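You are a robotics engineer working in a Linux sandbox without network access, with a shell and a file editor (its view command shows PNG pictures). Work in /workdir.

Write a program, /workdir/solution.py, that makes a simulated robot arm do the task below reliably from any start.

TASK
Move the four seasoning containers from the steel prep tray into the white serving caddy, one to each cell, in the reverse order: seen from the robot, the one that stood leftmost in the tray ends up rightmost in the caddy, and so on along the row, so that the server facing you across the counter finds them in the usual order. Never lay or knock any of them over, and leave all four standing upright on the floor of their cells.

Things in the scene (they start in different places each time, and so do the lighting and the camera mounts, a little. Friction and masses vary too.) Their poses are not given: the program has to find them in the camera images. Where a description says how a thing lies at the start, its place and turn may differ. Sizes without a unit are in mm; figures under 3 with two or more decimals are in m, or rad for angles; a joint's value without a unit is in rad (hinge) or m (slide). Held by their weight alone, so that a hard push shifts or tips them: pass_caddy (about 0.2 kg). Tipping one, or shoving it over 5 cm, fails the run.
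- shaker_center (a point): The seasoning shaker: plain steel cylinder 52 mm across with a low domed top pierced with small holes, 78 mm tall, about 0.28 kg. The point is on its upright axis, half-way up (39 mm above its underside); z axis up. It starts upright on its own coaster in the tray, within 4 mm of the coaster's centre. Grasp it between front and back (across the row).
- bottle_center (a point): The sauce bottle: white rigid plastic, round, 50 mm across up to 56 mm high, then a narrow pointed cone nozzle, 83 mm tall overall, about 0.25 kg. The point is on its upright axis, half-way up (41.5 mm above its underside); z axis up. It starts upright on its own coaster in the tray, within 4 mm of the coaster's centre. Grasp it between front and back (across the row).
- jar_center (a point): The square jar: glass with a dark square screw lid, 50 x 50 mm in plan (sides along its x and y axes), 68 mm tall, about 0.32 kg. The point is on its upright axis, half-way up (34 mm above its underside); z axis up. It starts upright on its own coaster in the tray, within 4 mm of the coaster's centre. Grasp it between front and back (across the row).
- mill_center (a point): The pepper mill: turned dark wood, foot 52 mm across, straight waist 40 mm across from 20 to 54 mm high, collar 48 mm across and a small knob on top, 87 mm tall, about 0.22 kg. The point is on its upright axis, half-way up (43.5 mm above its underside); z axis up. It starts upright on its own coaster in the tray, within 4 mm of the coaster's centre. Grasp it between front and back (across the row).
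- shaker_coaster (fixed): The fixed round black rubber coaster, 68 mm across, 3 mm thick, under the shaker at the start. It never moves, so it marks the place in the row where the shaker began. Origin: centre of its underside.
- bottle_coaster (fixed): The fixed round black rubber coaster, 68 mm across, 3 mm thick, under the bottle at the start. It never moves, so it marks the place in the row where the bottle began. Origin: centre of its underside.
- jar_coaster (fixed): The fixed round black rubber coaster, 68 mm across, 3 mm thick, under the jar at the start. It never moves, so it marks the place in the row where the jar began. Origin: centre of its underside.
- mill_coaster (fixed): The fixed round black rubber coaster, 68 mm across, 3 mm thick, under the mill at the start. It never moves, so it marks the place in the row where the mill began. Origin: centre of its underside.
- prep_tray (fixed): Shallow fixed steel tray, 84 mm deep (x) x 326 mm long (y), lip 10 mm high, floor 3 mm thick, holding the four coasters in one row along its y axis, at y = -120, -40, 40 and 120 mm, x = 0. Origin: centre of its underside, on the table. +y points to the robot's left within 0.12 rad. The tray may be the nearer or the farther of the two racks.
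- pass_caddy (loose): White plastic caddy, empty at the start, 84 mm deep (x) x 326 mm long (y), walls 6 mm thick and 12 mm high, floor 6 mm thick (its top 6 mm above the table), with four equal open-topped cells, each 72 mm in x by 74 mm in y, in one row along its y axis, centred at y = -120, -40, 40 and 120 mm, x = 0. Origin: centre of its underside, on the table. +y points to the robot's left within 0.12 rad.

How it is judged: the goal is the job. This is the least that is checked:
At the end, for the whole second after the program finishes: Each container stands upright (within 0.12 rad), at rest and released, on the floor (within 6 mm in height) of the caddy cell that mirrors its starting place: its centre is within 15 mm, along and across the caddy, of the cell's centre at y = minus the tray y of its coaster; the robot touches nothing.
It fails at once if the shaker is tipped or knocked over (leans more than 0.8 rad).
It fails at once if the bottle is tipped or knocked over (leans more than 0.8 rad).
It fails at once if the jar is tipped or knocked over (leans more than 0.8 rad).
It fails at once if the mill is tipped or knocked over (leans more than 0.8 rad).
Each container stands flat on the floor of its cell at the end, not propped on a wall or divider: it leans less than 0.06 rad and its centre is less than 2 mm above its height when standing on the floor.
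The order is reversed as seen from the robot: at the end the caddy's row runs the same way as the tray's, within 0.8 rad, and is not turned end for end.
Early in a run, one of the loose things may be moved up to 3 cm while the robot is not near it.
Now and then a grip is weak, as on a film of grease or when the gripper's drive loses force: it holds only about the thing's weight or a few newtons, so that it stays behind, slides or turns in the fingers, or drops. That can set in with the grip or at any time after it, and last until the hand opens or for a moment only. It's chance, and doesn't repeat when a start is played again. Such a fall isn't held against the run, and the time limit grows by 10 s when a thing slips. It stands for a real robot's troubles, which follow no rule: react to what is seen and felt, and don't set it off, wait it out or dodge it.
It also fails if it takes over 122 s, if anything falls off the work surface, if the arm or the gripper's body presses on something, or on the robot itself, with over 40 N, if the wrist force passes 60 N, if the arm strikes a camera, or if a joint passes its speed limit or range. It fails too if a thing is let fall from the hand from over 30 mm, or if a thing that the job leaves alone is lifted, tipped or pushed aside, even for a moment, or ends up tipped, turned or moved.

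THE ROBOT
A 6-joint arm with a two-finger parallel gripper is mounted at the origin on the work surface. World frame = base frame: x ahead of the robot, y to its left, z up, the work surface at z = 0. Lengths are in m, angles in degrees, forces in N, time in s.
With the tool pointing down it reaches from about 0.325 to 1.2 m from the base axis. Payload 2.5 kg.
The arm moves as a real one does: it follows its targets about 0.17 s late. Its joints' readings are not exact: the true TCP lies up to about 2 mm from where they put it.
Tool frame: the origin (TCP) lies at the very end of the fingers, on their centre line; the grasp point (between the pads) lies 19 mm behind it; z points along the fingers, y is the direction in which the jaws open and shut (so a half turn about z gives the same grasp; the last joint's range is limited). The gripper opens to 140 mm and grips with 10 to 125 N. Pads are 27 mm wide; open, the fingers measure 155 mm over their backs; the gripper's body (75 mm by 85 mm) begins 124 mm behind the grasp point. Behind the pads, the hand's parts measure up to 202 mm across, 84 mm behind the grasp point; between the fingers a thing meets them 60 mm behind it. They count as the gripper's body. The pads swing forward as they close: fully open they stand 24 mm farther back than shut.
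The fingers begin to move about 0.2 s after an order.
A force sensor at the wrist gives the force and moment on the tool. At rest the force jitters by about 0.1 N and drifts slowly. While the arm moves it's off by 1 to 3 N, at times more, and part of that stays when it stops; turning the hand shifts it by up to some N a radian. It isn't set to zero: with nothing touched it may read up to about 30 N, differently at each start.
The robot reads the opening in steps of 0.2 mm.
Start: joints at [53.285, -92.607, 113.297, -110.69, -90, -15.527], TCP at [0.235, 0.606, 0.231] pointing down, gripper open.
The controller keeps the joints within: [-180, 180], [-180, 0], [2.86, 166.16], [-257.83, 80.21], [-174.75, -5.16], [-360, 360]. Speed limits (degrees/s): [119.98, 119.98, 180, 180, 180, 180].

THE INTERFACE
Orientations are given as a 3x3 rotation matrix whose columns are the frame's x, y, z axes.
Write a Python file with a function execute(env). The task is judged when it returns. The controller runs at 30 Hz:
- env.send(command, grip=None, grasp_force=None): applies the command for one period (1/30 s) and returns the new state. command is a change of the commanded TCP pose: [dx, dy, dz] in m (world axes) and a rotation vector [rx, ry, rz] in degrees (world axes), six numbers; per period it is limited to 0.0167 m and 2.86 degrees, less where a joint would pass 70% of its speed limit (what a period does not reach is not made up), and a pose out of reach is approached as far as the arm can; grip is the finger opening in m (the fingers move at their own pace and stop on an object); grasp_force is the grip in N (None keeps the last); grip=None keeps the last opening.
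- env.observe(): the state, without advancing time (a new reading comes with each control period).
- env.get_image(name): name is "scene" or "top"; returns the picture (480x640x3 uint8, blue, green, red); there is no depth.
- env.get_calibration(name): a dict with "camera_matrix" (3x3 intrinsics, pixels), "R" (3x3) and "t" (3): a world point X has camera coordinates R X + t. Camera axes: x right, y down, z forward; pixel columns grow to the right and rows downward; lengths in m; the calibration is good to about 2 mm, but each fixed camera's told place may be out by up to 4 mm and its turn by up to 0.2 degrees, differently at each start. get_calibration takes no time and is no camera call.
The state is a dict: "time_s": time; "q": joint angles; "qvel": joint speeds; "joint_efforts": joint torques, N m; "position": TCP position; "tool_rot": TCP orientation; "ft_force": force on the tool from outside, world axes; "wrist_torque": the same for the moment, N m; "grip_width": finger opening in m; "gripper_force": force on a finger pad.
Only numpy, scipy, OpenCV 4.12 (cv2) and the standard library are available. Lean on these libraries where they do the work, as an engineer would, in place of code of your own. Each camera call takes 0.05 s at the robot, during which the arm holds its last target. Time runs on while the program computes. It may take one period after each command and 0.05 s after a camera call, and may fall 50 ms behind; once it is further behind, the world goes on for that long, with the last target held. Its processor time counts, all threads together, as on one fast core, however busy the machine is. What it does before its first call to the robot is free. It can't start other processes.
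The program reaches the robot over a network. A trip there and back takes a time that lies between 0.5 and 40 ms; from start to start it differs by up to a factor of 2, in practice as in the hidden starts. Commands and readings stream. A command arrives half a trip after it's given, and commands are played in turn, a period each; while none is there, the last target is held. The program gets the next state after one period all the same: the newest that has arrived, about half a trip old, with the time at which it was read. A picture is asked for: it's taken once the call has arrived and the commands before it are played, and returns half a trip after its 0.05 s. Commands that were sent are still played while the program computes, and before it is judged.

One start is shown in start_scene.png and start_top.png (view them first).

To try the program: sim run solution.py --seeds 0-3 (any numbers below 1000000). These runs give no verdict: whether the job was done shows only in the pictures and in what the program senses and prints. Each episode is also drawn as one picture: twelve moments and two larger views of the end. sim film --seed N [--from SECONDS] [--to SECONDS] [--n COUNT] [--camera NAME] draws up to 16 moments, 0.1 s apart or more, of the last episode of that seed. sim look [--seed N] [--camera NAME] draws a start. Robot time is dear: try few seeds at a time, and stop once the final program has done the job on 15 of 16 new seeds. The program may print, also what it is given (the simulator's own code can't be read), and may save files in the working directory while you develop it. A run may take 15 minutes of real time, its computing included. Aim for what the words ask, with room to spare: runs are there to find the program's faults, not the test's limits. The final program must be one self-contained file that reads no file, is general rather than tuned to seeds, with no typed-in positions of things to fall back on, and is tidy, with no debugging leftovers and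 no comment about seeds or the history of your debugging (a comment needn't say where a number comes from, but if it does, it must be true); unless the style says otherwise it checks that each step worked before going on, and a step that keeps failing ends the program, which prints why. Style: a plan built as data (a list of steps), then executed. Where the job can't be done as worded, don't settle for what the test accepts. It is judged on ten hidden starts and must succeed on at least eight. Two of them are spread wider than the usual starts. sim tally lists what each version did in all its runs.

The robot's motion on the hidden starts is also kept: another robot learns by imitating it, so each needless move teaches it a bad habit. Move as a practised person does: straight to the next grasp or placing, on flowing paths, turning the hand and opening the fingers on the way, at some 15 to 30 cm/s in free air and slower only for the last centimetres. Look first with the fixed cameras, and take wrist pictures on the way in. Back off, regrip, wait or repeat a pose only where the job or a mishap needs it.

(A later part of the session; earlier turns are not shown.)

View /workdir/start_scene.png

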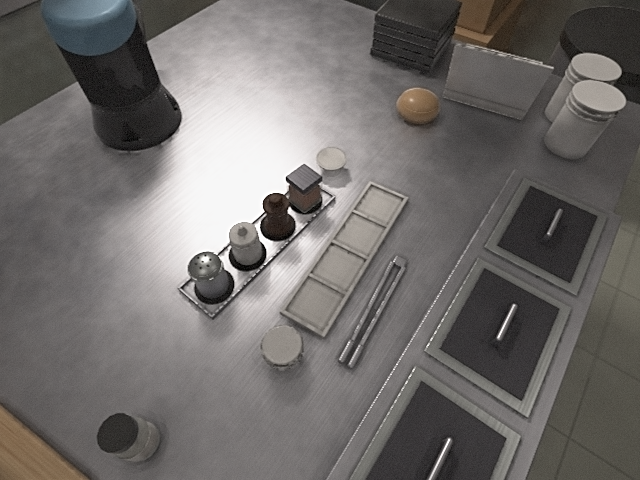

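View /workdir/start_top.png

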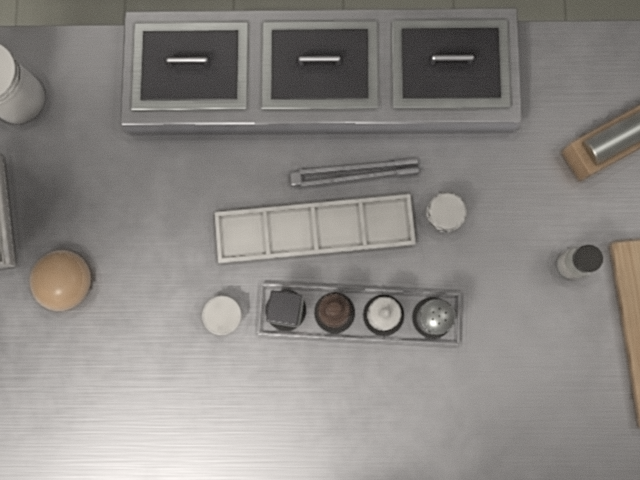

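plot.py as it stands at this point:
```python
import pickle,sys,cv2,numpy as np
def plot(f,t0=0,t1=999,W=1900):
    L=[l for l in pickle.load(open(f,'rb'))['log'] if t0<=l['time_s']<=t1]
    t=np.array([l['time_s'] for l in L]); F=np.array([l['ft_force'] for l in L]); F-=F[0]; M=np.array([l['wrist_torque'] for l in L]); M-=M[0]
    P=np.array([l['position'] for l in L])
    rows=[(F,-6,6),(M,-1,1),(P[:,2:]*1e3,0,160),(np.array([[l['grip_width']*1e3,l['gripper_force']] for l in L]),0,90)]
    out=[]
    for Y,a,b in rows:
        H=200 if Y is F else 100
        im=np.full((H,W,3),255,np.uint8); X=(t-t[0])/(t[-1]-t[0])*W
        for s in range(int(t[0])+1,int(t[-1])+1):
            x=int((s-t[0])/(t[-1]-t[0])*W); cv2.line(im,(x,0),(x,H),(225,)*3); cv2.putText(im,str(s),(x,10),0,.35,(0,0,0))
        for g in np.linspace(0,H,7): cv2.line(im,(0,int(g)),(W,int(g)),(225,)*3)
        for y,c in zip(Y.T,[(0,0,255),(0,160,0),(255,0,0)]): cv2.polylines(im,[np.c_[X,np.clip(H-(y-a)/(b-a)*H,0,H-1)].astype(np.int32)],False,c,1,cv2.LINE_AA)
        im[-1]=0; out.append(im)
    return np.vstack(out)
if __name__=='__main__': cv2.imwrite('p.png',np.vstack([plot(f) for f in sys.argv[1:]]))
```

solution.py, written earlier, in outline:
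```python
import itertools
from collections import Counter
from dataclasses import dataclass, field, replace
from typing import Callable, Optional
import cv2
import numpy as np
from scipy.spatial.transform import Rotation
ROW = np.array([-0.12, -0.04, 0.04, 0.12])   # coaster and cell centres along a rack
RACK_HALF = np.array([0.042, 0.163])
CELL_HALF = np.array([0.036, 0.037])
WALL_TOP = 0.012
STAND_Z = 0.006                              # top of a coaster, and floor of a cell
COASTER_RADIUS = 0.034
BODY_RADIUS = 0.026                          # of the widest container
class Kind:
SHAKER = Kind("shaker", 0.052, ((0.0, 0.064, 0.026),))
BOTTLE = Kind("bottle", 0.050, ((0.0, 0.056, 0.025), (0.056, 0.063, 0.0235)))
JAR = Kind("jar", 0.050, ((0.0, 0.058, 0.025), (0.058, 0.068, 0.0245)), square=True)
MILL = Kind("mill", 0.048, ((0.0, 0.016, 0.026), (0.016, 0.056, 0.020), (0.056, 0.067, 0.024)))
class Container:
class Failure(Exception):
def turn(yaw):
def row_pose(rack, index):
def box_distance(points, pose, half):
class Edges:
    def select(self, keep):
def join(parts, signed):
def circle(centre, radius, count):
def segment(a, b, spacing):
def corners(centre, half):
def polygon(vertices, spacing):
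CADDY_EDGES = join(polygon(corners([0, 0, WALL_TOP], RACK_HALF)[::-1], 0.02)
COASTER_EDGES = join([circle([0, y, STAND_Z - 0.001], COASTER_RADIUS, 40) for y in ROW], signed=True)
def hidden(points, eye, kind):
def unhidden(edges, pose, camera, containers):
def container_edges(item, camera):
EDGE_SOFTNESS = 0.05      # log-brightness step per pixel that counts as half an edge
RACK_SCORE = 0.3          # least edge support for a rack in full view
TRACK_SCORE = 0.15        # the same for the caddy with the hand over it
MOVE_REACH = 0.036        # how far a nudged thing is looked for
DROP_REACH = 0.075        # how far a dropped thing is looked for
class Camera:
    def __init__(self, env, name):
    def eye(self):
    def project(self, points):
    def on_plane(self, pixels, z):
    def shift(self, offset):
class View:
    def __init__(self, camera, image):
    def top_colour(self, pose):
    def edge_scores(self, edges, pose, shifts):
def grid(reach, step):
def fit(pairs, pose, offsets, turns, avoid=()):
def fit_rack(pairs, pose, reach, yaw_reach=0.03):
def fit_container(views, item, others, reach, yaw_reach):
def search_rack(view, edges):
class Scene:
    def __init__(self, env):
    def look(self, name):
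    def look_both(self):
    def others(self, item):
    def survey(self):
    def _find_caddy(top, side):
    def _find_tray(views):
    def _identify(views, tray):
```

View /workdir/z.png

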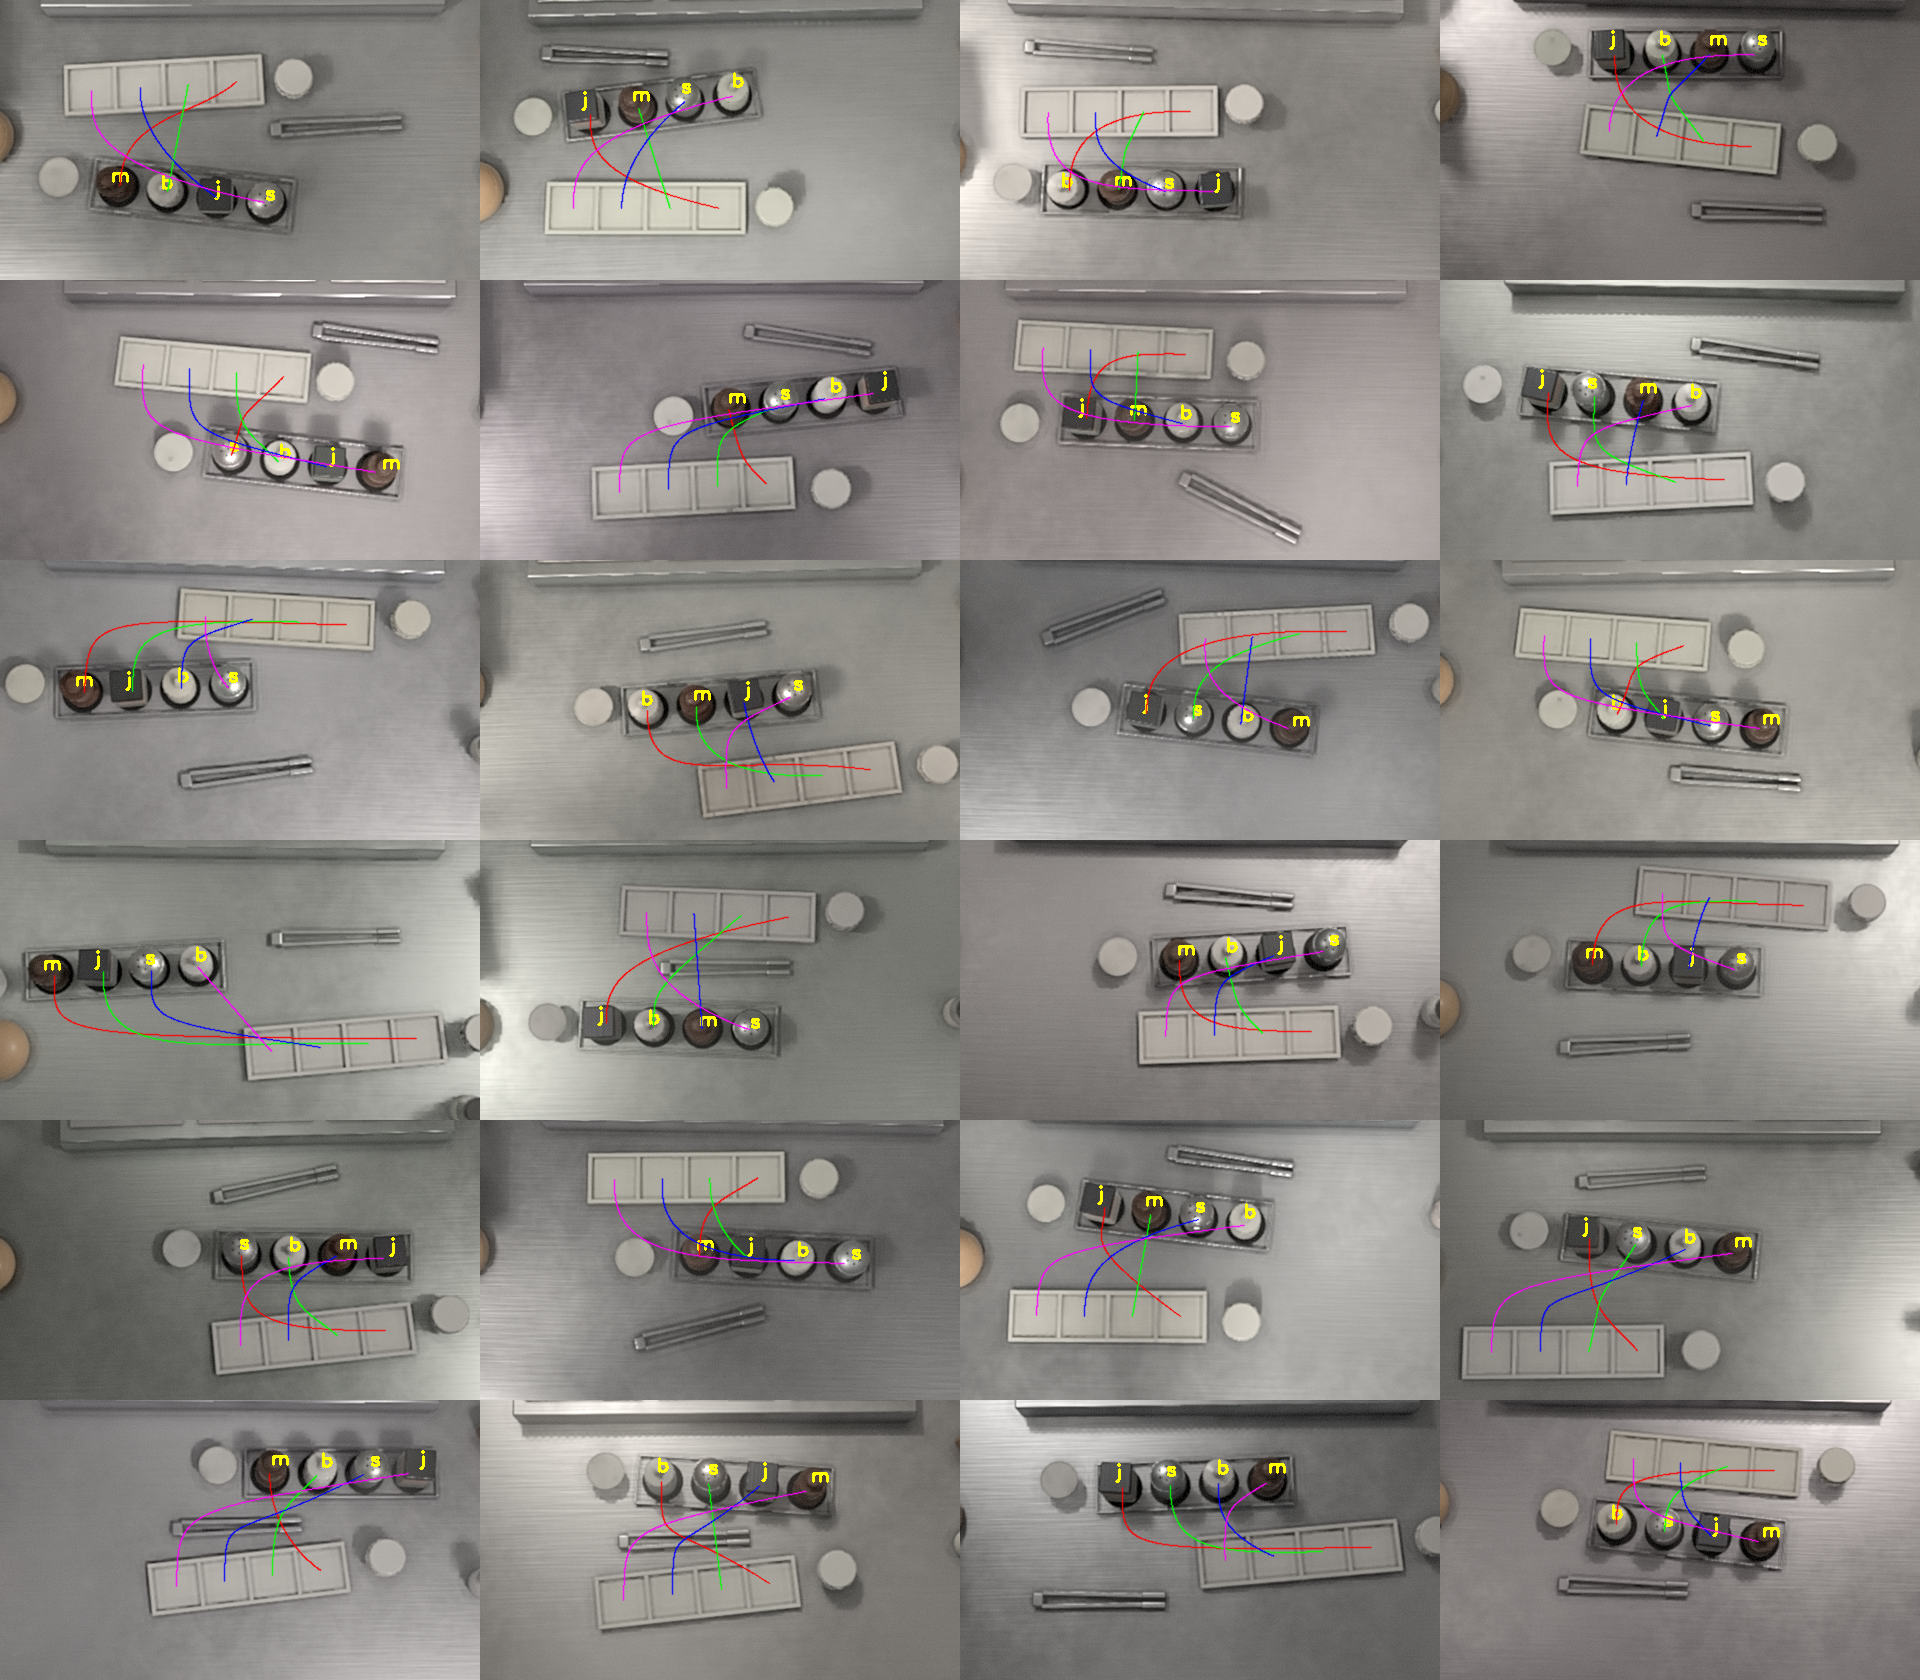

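```bash
cd /workdir; cat > dev_tail.py <<'E'


np.set_printoptions(precision=4,suppress=True,linewidth=200)
FAULT=None
def execute(env):
    env=Rec(env); job=Job(env); out=[]
    now=lambda: '%.1f'%job.arm.state['time_s']
    sc=job.scene
    o_s=sc.sight
    def sight(v,it):
        s=fit_container([v],it,sc.others(it),.002,0)[1]; p=it.pose.copy(); r=o_s(v,it)
        out.append('%s %s %.2f'%(it.kind.name[0],r,s/it.usual_score['scene'])+('' if r=='stayed' else str(it.pose-p))); return r
    sc.sight=sight
    o_c=sc.caddy_moved
    def cm(vs):
        p=sc.caddy.copy(); s=fit([(v,CADDY_EDGES) for v in vs],p,grid(.001,.001),[0.])[1]; r=o_c(vs)
        out.append('c%.2f'%s+(' MOVED@%s %s'%(now(),sc.caddy-p) if r else '')); return r
    sc.caddy_moved=cm
    o_f=sc.search
    def se(vs,it,reach):
        r=o_f(vs,it,reach); out.append('SEARCH@%s %s %s %s z%s %s'%(now(),it.kind.name,r,it.pose,it.z,it.lean)); return r
    sc.search=se
    o_h=job.arm.halt
    def halt(rise=0.):
        out.append('halt@%s %.1f|'%(now(),(job.arm.position[2]-STAND_Z-job.held_depth)*1e3)); o_h(rise)
    job.arm.halt=halt
    if FAULT: FAULT(env,job)
    try:
        try: job.run(); print('DONE',now())
        except Failure as f: print('FAILURE',f)
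        print(' '.join(out))
        env.tag='after'
        vs=job.stand_aside(row_pose(sc.caddy,3)); res=[]
        for it in sc.containers:
            ok=o_f(vs,it,.02); d=(it.pose-row_pose(sc.caddy,it.cell))
            res.append('%s %s(%.1f %.1f)%s'%(it.kind.name,'' if ok else 'LOST',d[0]*1e3,d[1]*1e3,' LEAN%s'%it.lean if it.lean.any() else ' z0' if it.z==0 else ''))
        print('CHECK',*res)
    finally: env.save()
E
cat > mk.sh <<'E'
cat solution.py rec.py dev_tail.py $1 > dev.py
E
mkdir -p oldlogs; mv logs/* oldlogs/; sh mk.sh; sim run dev.py --seeds 0,1,6,12 || sim run dev.py --seeds 9-12
```

```text
seed 0: ran (28.05 s, 0.51 s of it while the program computed)
  peaks (forces smoothed over 0.04 s; joint_speed as a share of its limit): {'wrist_N': 14.48, 'joint_speed': 0.27}
  printed:
    DONE 24.0
    m stayed 0.92 c0.40 c0.25 halt@6.1 -0.1| b stayed 0.91 c0.38 c0.27 halt@11.3 -0.1| j stayed 0.87 c0.33 c0.26 halt@16.6 -0.1| s stayed 1.11 c0.27 c0.25 halt@22.9 -0.1| c0.26
    CHECK mill (0.5 1.0) bottle (1.5 0.5) jar (12.3 10.3) LEAN[-0.1838 -0.1838] shaker (0.0 6.0)
    LOG /workdir/logs/408917_16627.pkl
seed 1: ran (27.74 s, 0.56 s of it while the program computed)
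  peaks (forces smoothed over 0.04 s; joint_speed as a share of its limit): {'wrist_N': 21.96, 'joint_speed': 0.29}
  printed:
    DONE 24.0
    j stayed 1.00 c0.49 c0.42 halt@6.4 0.1| m stayed 1.18 c0.38 c0.30 halt@11.6 0.1| s stayed 1.02 c0.29 c0.28 halt@16.8 0.0| b stayed 0.97 c0.11 c0.29 halt@22.9 0.0| c0.27
    CHECK jar (-2.5 0.0) mill (0.0 -1.0) shaker (-2.0 -1.5) bottle LOST(-2.5 0.0)
    LOG /workdir/logs/221841_16625.pkl
seed 6: ran (27.59 s, 0.55 s of it while the program computed)
  peaks (forces smoothed over 0.04 s; joint_speed as a share of its limit): {'wrist_N': 15.21, 'joint_speed': 0.24}
  printed:
    DONE 23.3
    j stayed 1.01 c0.57 c0.32 halt@6.1 -0.1| m stayed 1.06 c0.51 c0.35 halt@10.8 -0.0| b stayed 0.98 c0.48 c0.37 halt@15.9 -0.0| s stayed 1.16 c0.46 c0.42 halt@22.2 0.0| c0.44
    CHECK jar (-1.0 1.5) mill (0.5 1.0) bottle LOST(-4.5 2.5) shaker (-1.0 0.0)
    LOG /workdir/logs/494827_16625.pkl
seed 12: ran (34.59 s, 0.53 s of it while the program computed)
  peaks (forces smoothed over 0.04 s; joint_speed as a share of its limit): {'wrist_N': 20.0, 'joint_speed': 0.36}
  printed:
    bottle: it slipped out of the fingers
    DONE 31.0
    m stayed 1.03 c0.59 c0.54 halt@7.8 -0.0| j stayed 1.01 c0.56 c0.50 halt@15.5 0.0| s stayed 0.95 c0.49 c0.41 halt@22.0 0.0| b stayed 0.93 c0.45 halt@25.4 43.7| b stayed 0.97 c0.44 c0.41 halt@29.9 -0.0| c0.40
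    CHECK mill (-0.5 2.5) jar (-1.0 3.5) shaker (-1.0 0.0) bottle (0.0 0.0)
    LOG /workdir/logs/440533_16642.pkl
seed 0 drawn, picture: /workdir/pics/film_36_0.png
seed 1 drawn, picture: /workdir/pics/film_36_1.png
seed 6 drawn, picture: /workdir/pics/film_36_6.png
seed 12 drawn, picture: /workdir/pics/film_36_12.png
4 run
```

```bash
cd /workdir; python3 - <<'E'
import pickle,glob,numpy as np,cv2
from plot import plot
np.set_printoptions(precision=2,suppress=True,linewidth=200)
rows=[]
for k in('408917','221841','494827'):
    D=pickle.load(open(glob.glob('logs/%s*'%k)[0],'rb')); I=[i[2] for i in D['imgs']]
    rows.append(np.hstack([I[-3],I[-2],I[-1]]))
cv2.imwrite('z.png',np.vstack(rows))
f=glob.glob('logs/440533*')[0]; D=pickle.load(open(f,'rb')); L=D['log']; p0=L[0]['position']; f0=L[0]['ft_force']
for l in L:
    if 24.3<l['time_s']<26: print(round(l['time_s'],2),(p0+l['cmd'][:3])*1e3,l['position']*1e3,l['ft_force']-f0,round(l['grip_width']*1e3,1),round(l['gripper_force'],1))
D=pickle.load(open(glob.glob('logs/494827*')[0],'rb')); L=D['log']
t=np.array([l['time_s'] for l in L]); P=np.array([l['position'] for l in L]); v=np.linalg.norm(np.diff(P,axis=0),axis=1)/np.maximum(np.diff(t),1e-3)
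im=np.full((300,1900,3),255,np.uint8); cv2.polylines(im,[np.c_[(t[1:]-t[0])/(t[-1]-t[0])*1900,299-v*900].astype(np.int32)],False,(0,0,0))
cv2.imwrite('p.png',np.vstack([plot(glob.glob('logs/494827*')[0]),im]))
E
```

View /workdir/z.png

View /workdir/p.png

```text
24.32 [559.38  57.8   28.72] [559.34  57.66  44.55] [-0.81 -0.49 -0.11] 90.0 0.0
24.36 [559.38  57.8   28.01] [559.4   57.67  40.83] [ 0.29 -0.16  0.03] 90.0 0.0
24.39 [559.38  57.8   28.01] [559.28  57.74  37.49] [-0.59 -0.77 -0.49] 90.0 0.0
24.43 [559.38  57.8   28.01] [559.21  57.77  34.77] [-0.4  -0.12 -0.75] 90.0 0.0
24.46 [559.38  57.8   28.01] [559.19  57.78  32.77] [ 0.05  0.3  -0.57] 90.0 0.0
24.56 [559.38  57.8   28.01] [559.15  57.82  29.41] [-0.22 -0.09 -0.08] 90.0 0.0
24.59 [559.38  57.8   28.01] [559.19  57.81  28.93] [-0.12 -0.33  0.08] 90.0 0.0
24.62 [559.38  57.8   28.01] [559.22  57.83  28.62] [-0.07 -0.24  0.22] 90.0 0.0
24.66 [559.38  57.8   28.01] [559.29  57.79  28.45] [ 0.04 -0.08 -0.04] 85.9 0.0
24.69 [559.38  57.8   28.01] [559.27  57.8   28.26] [ 0.09 -0.39  0.13] 78.1 0.0
24.73 [559.38  57.8   28.01] [559.31  57.83  28.18] [-0.07 -0.21  0.05] 69.8 0.0
24.76 [559.38  57.8   28.01] [559.32  57.79  28.12] [ 0.01 -0.07  0.06] 61.4 0.0
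24.79 [559.38  57.8   28.01] [559.3   57.8   28.05] [-0.04  0.    0.29] 53.1 0.0
24.82 [559.38  57.8   28.01] [559.89  57.74  28.41] [ 2.37 -1.   -0.35] 49.0 20.3
24.86 [559.38  57.8   28.01] [559.79  57.7   28.34] [0.98 0.11 3.96] 49.0 20.8
24.89 [559.38  57.8   28.72] [559.82  57.7   28.36] [ 0.79 -0.05  3.59] 49.0 20.8
24.93 [559.38  57.8   30.  ] [559.81  57.72  28.36] [ 1.18 -0.03  2.79] 49.0 20.9
24.96 [559.38  57.8   32.5 ] [559.74  57.73  28.39] [ 1.53 -0.16 -1.29] 49.0 20.6
24.99 [559.38  57.8   35.97] [559.46  57.76  28.54] [-0.02 -0.11 -3.88] 49.0 20.3
25.02 [559.38  57.8   40.45] [559.14  57.82  29.03] [ 0.38 -0.18 -2.89] 49.0 20.2
25.06 [559.38  57.8   45.92] [559.06  57.87  30.25] [ 0.16 -0.27 -2.95] 49.0 20.0
25.09 [559.38  57.8   52.39] [559.01  57.86  32.15] [-0.02 -0.46 -2.3 ] 49.0 20.0
25.12 [559.38  57.8   59.64] [559.03  57.84  34.94] [ 0.81  0.43 -3.04] 48.8 20.0
25.16 [559.38  57.8   66.95] [559.02  57.88  38.5 ] [ 0.98  0.76 -3.28] 48.8 20.0
25.19 [559.16  57.6   73.99] [559.06  57.83  42.99] [ 0.89  0.71 -3.66] 48.5 20.0
25.23 [558.32  56.85  79.98] [559.06  57.84  48.15] [-0.26  0.83 -3.24] 48.3 20.0
25.26 [556.92  55.61  84.93] [559.09  57.73  53.95] [-0.42  0.71 -2.5 ] 48.1 20.0
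25.29 [555.01  53.92  88.98] [559.06  57.57  60.06] [ 0.84 -0.4  -0.44] 46.3 17.9
25.32 [552.59  51.78  92.27] [558.86  57.21  66.16] [ 2.18  0.39 -0.24] 45.6 19.7
25.36 [549.6   49.13  94.87] [558.49  56.55  72.08] [ 0.63 -1.03  0.35] 41.0 0.0
25.39 [557.28  55.49  88.19] [557.47  55.5   77.38] [ 1.82 -0.13  0.23] 40.1 0.0
25.43 [558.54  56.53  87.09] [556.16  54.32  81.94] [-2.06 -1.98  1.78] 40.1 0.0
25.46 [558.54  56.53  87.09] [555.75  53.83  85.01] [-1.61 -1.99  2.81] 40.1 0.0
25.49 [558.54  56.53  87.09] [556.11  54.1   86.5 ] [-0.89 -1.11  1.9 ] 40.1 0.0
25.52 [558.54  56.53  87.09] [556.65  54.56  87.09] [-0.51 -0.14  1.03] 40.1 0.0
25.56 [558.54  56.53  87.09] [557.12  55.07  87.25] [-0.03 -0.    0.78] 40.1 0.0
25.59 [558.54  56.53  87.09] [557.53  55.46  87.29] [ 0.26 -0.06  0.55] 44.0 0.0
25.62 [558.54  56.53  87.09] [557.82  55.77  87.26] [ 0.12 -0.04  0.41] 52.0 0.0
25.66 [558.54  56.53  87.09] [558.01  55.99  87.18] [-0.03  0.18  0.38] 60.2 0.0
25.69 [558.54  56.53  87.09] [558.17  56.21  87.15] [-0.19  0.17  0.3 ] 68.7 0.0
25.73 [558.54  56.53  87.55] [558.26  56.32  87.13] [-0.14 -0.01  0.1 ] 76.9 0.0
25.76 [558.54  56.53  88.89] [558.34  56.35  87.1 ] [-0.24 -0.26  0.09] 85.2 0.0
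25.79 [558.54  56.53  91.13] [558.37  56.41  87.17] [-0.22  0.08 -0.04] 89.5 0.0
25.82 [558.54  56.53  94.27] [558.31  56.47  87.38] [-0.47 -0.08 -0.54] 90.0 0.0
25.86 [558.54  56.53  98.31] [558.31  56.51  88.  ] [-0.34 -0.02 -0.73] 90.0 0.0
25.89 [558.54  56.53 103.24] [558.29  56.53  89.14] [-0.64  0.35 -1.19] 90.0 0.0
25.93 [558.54  56.53 108.85] [558.24  56.56  90.87] [-0.38  0.58 -0.96] 90.0 0.0
25.96 [558.54  56.53 113.79] [558.25  56.56  93.35] [-0.33  0.   -1.29] 90.0 0.0
25.99 [558.54  56.53 117.83] [558.22  56.55  96.51] [-0.28 -0.24 -1.34] 90.0 0.0
```

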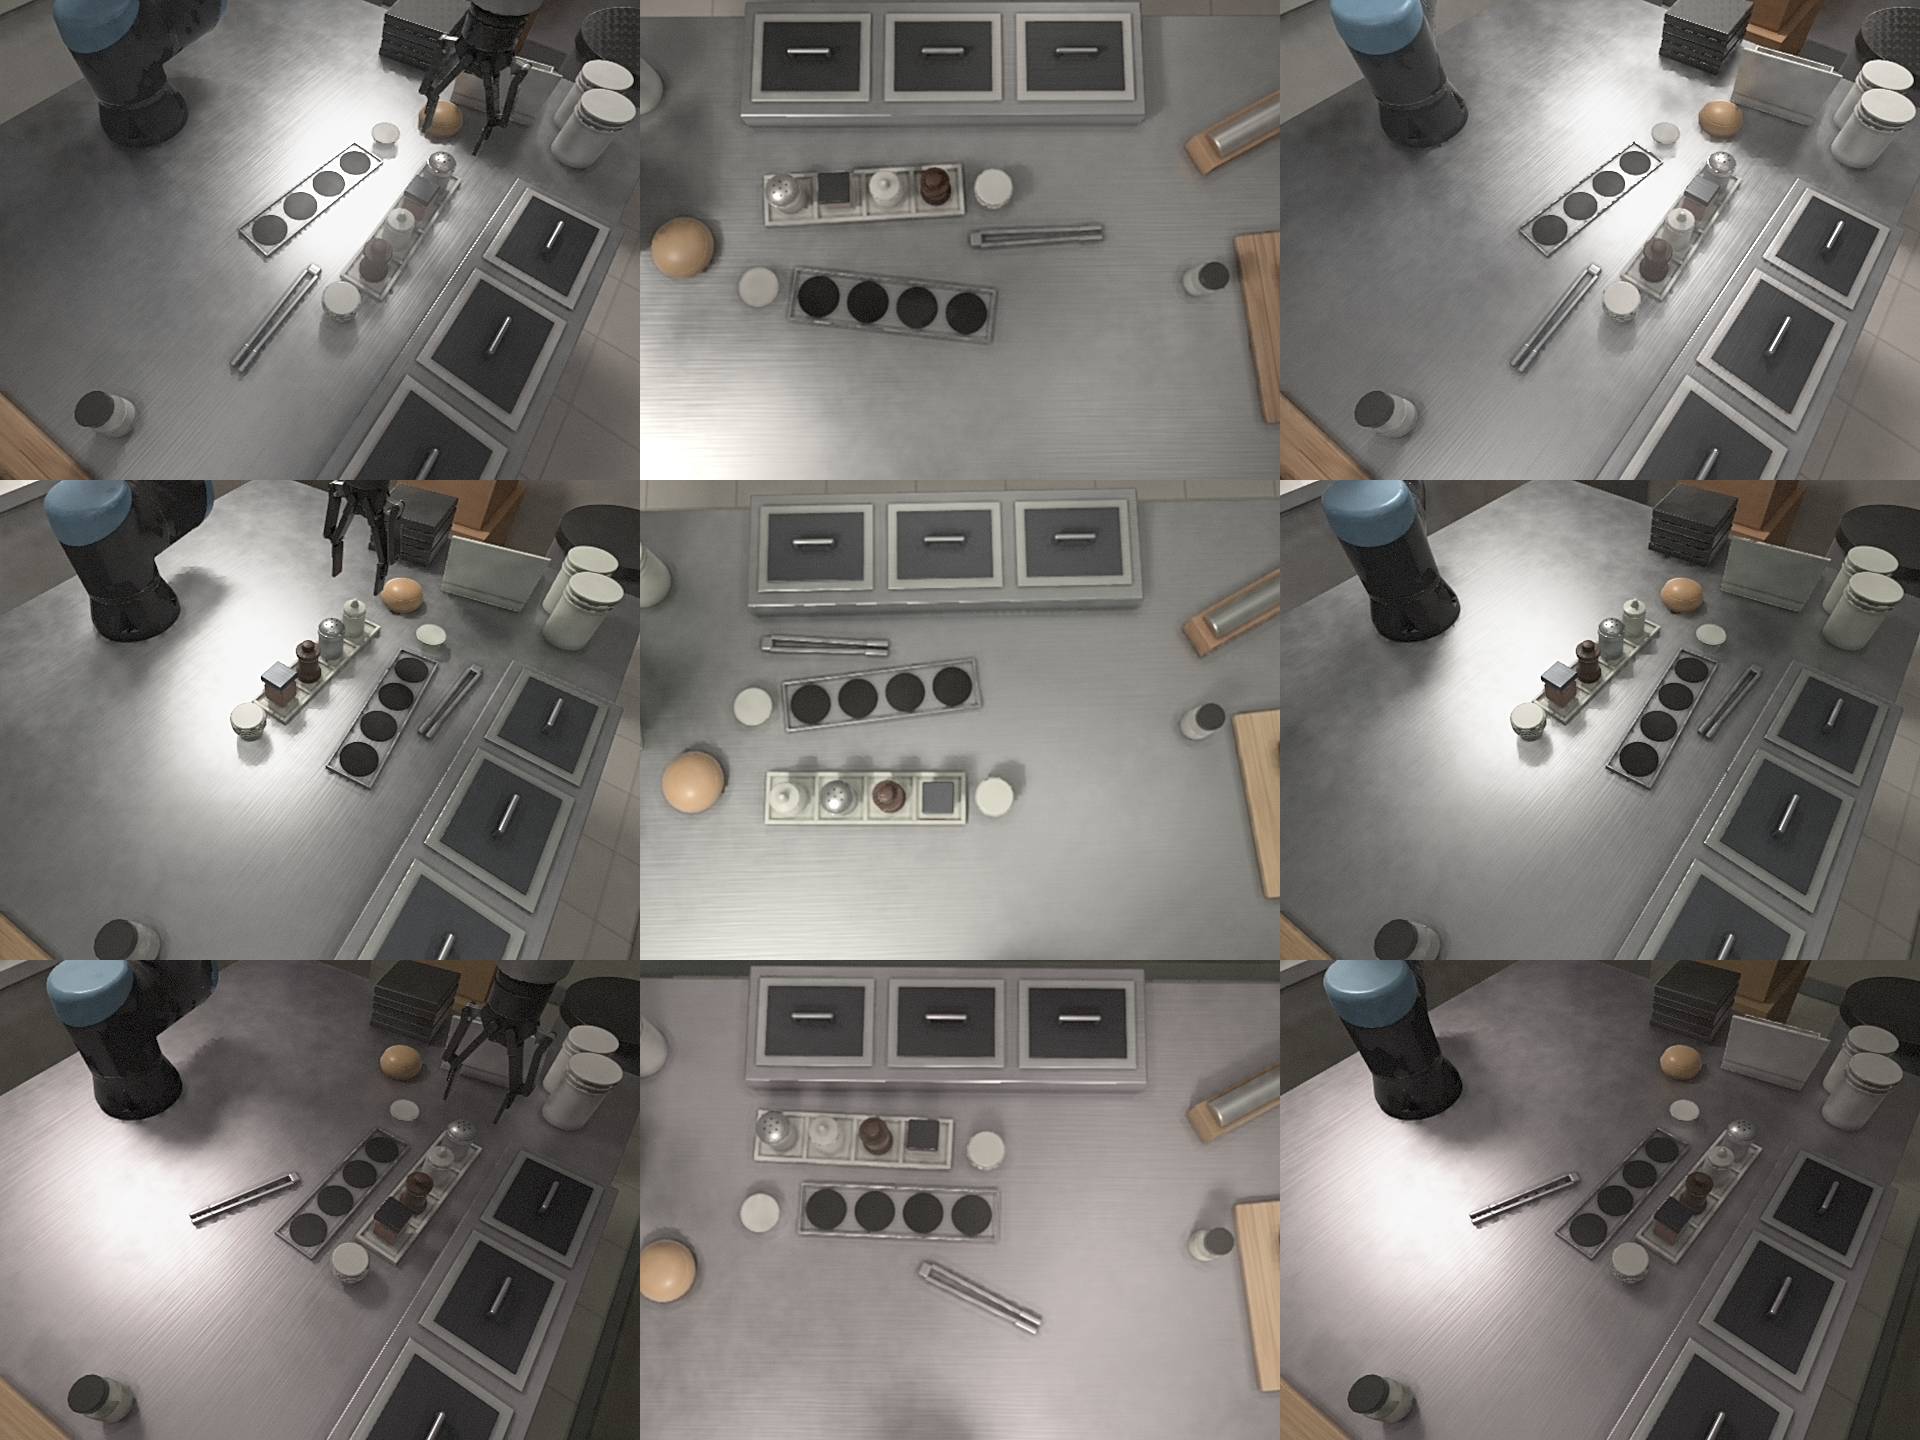

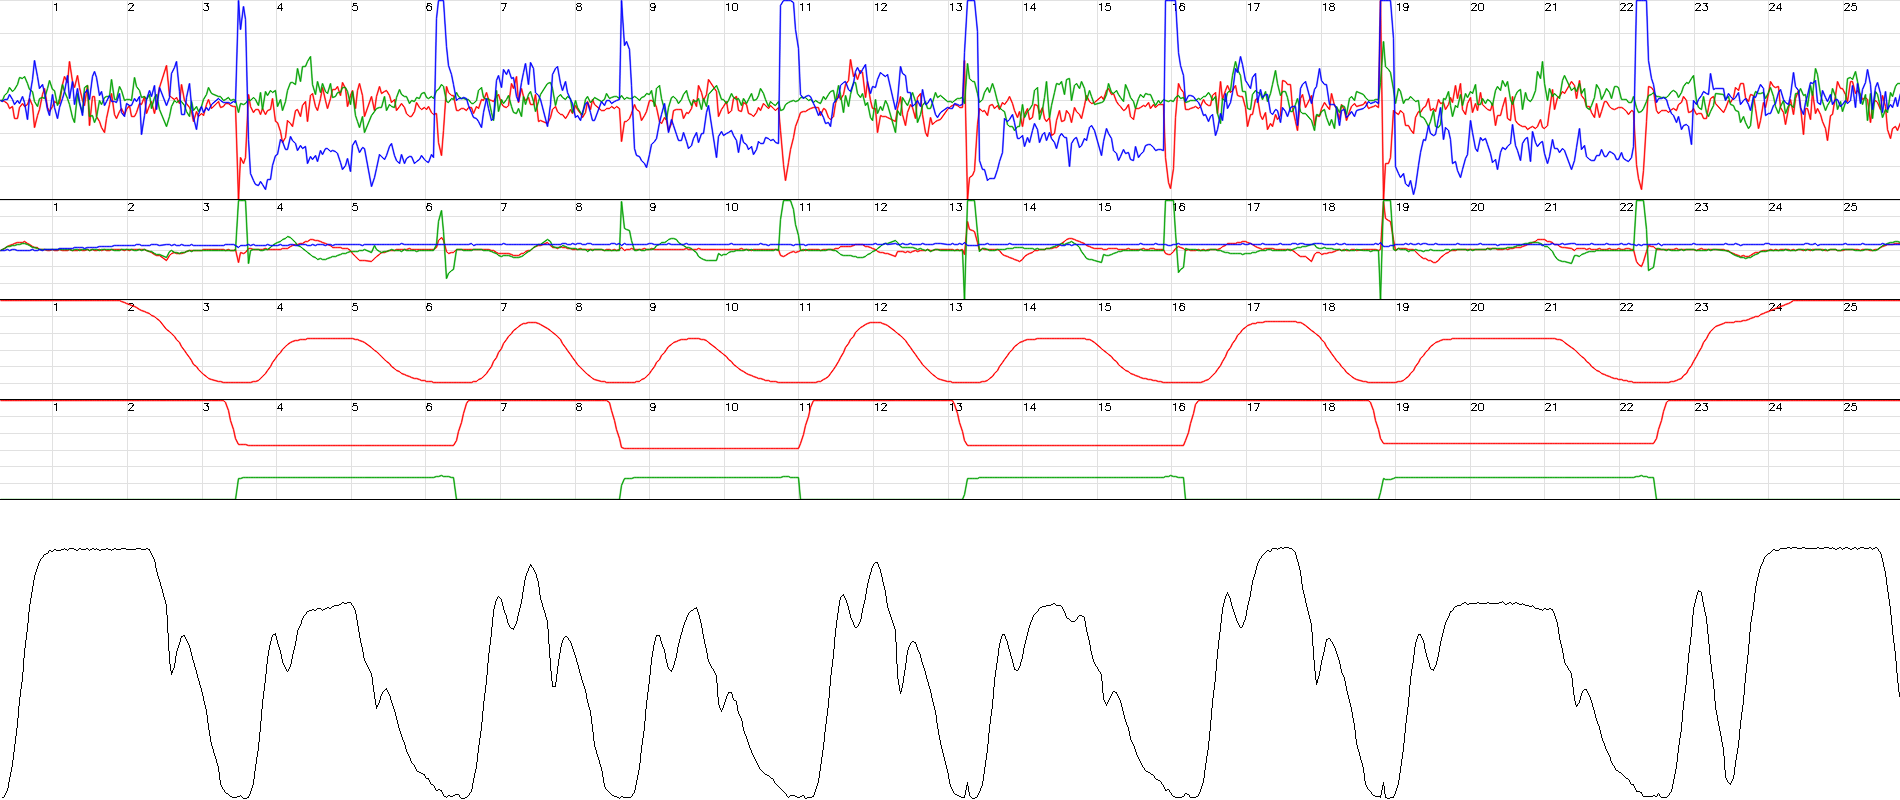

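```bash
cd /workdir; cat > t5.py <<'E'
import pickle,glob,sys,time; from solution import *
np.set_printoptions(precision=3,suppress=True,linewidth=200)
class Env:
    def __init__(s,D): s.D=D; s.k=0
    def get_calibration(s,n): return s.D['cal'][n]
    def get_image(s,n): s.k+=1; return s.D['imgs'][s.k-1][2]
def end_scene(f):
    D=pickle.load(open(f,'rb')); e=Env(D); S=Scene(e); S.survey(); e.k=len(D['imgs'])-2; V=S.look_both(); S.caddy_moved(V)
    for c in S.containers: c.pose=row_pose(S.caddy,c.cell)
    return S,V
def draw(v,it):
    c=v.camera.project(np.r_[it.pose[:2],.045]).astype(int)-32
    im=cv2.resize(v.image[c[1]:c[1]+64,c[0]:c[0]+64],None,fx=6,fy=6,interpolation=cv2.INTER_CUBIC)
    e=container_edges(it,v.camera)
    for q in v.camera.project(e.points@turn(it.pose[2]).T+np.r_[it.pose[:2],0]): cv2.circle(im,tuple(((q-c+.5)*6).astype(int)),1,(0,255,0),-1)
    return im
if __name__=='__main__':
  T=[]
  for f in sorted(glob.glob('logs/*')):
    S,V=end_scene(f)
    for c in S.containers:
        p,s=fit_container(V,c,S.others(c),.008,.15); g=replace(c,pose=p)
        print(f,c.kind.name,(p-c.pose)*1e3,round(s,2),[round(fit_container([v],g,S.others(c),0,0)[1],2) for v in V],np.array(list(c.usual_score.values())))
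        if '408917' in f: T.append(np.vstack([draw(v,g) for v in V]))
  cv2.imwrite('z.png',np.hstack(T))
E
python3 t5.py
```

View /workdir/z.png

```text
logs/221841_16625.pkl jar [ -2.5   0.  -25. ] 0.53 [0.64, 0.44] [0.543 0.605]
logs/221841_16625.pkl mill [ 0. -1.  0.] 0.52 [0.61, 0.45] [0.508 0.357]
logs/221841_16625.pkl shaker [-2.  -1.5  0. ] 0.46 [0.49, 0.5] [0.476 0.514]
logs/221841_16625.pkl bottle [-2.5 -0.5  0. ] 0.37 [0.34, 0.41] [0.572 0.53 ]
logs/408917_16627.pkl mill [0.5 1.  0. ] 0.47 [0.55, 0.4] [0.478 0.327]
logs/408917_16627.pkl bottle [1.5 0.5 0. ] 0.42 [0.44, 0.4] [0.629 0.457]
logs/408917_16627.pkl jar [  0.   0. -25.] 0.48 [0.54, 0.42] [0.607 0.485]
logs/408917_16627.pkl shaker [0.  4.5 0. ] 0.39 [0.36, 0.48] [0.629 0.45 ]
logs/440533_16642.pkl mill [-0.5  2.5  0. ] 0.5 [0.52, 0.48] [0.547 0.385]
logs/440533_16642.pkl jar [-1.   3.5  0. ] 0.54 [0.6, 0.49] [0.585 0.52 ]
logs/440533_16642.pkl shaker [-1.  0.  0.] 0.37 [0.35, 0.39] [0.54  0.452]
logs/440533_16642.pkl bottle [0. 0. 0.] 0.44 [0.51, 0.39] [0.617 0.535]
logs/494827_16625.pkl jar [-1.   1.5  0. ] 0.49 [0.56, 0.43] [0.584 0.51 ]
logs/494827_16625.pkl mill [0.5 1.  0. ] 0.48 [0.54, 0.44] [0.515 0.334]
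logs/494827_16625.pkl bottle [0.5 2.5 0. ] 0.29 [0.29, 0.32] [0.616 0.538]
logs/494827_16625.pkl shaker [-1.  0.  0.] 0.35 [0.38, 0.35] [0.522 0.39 ]
```

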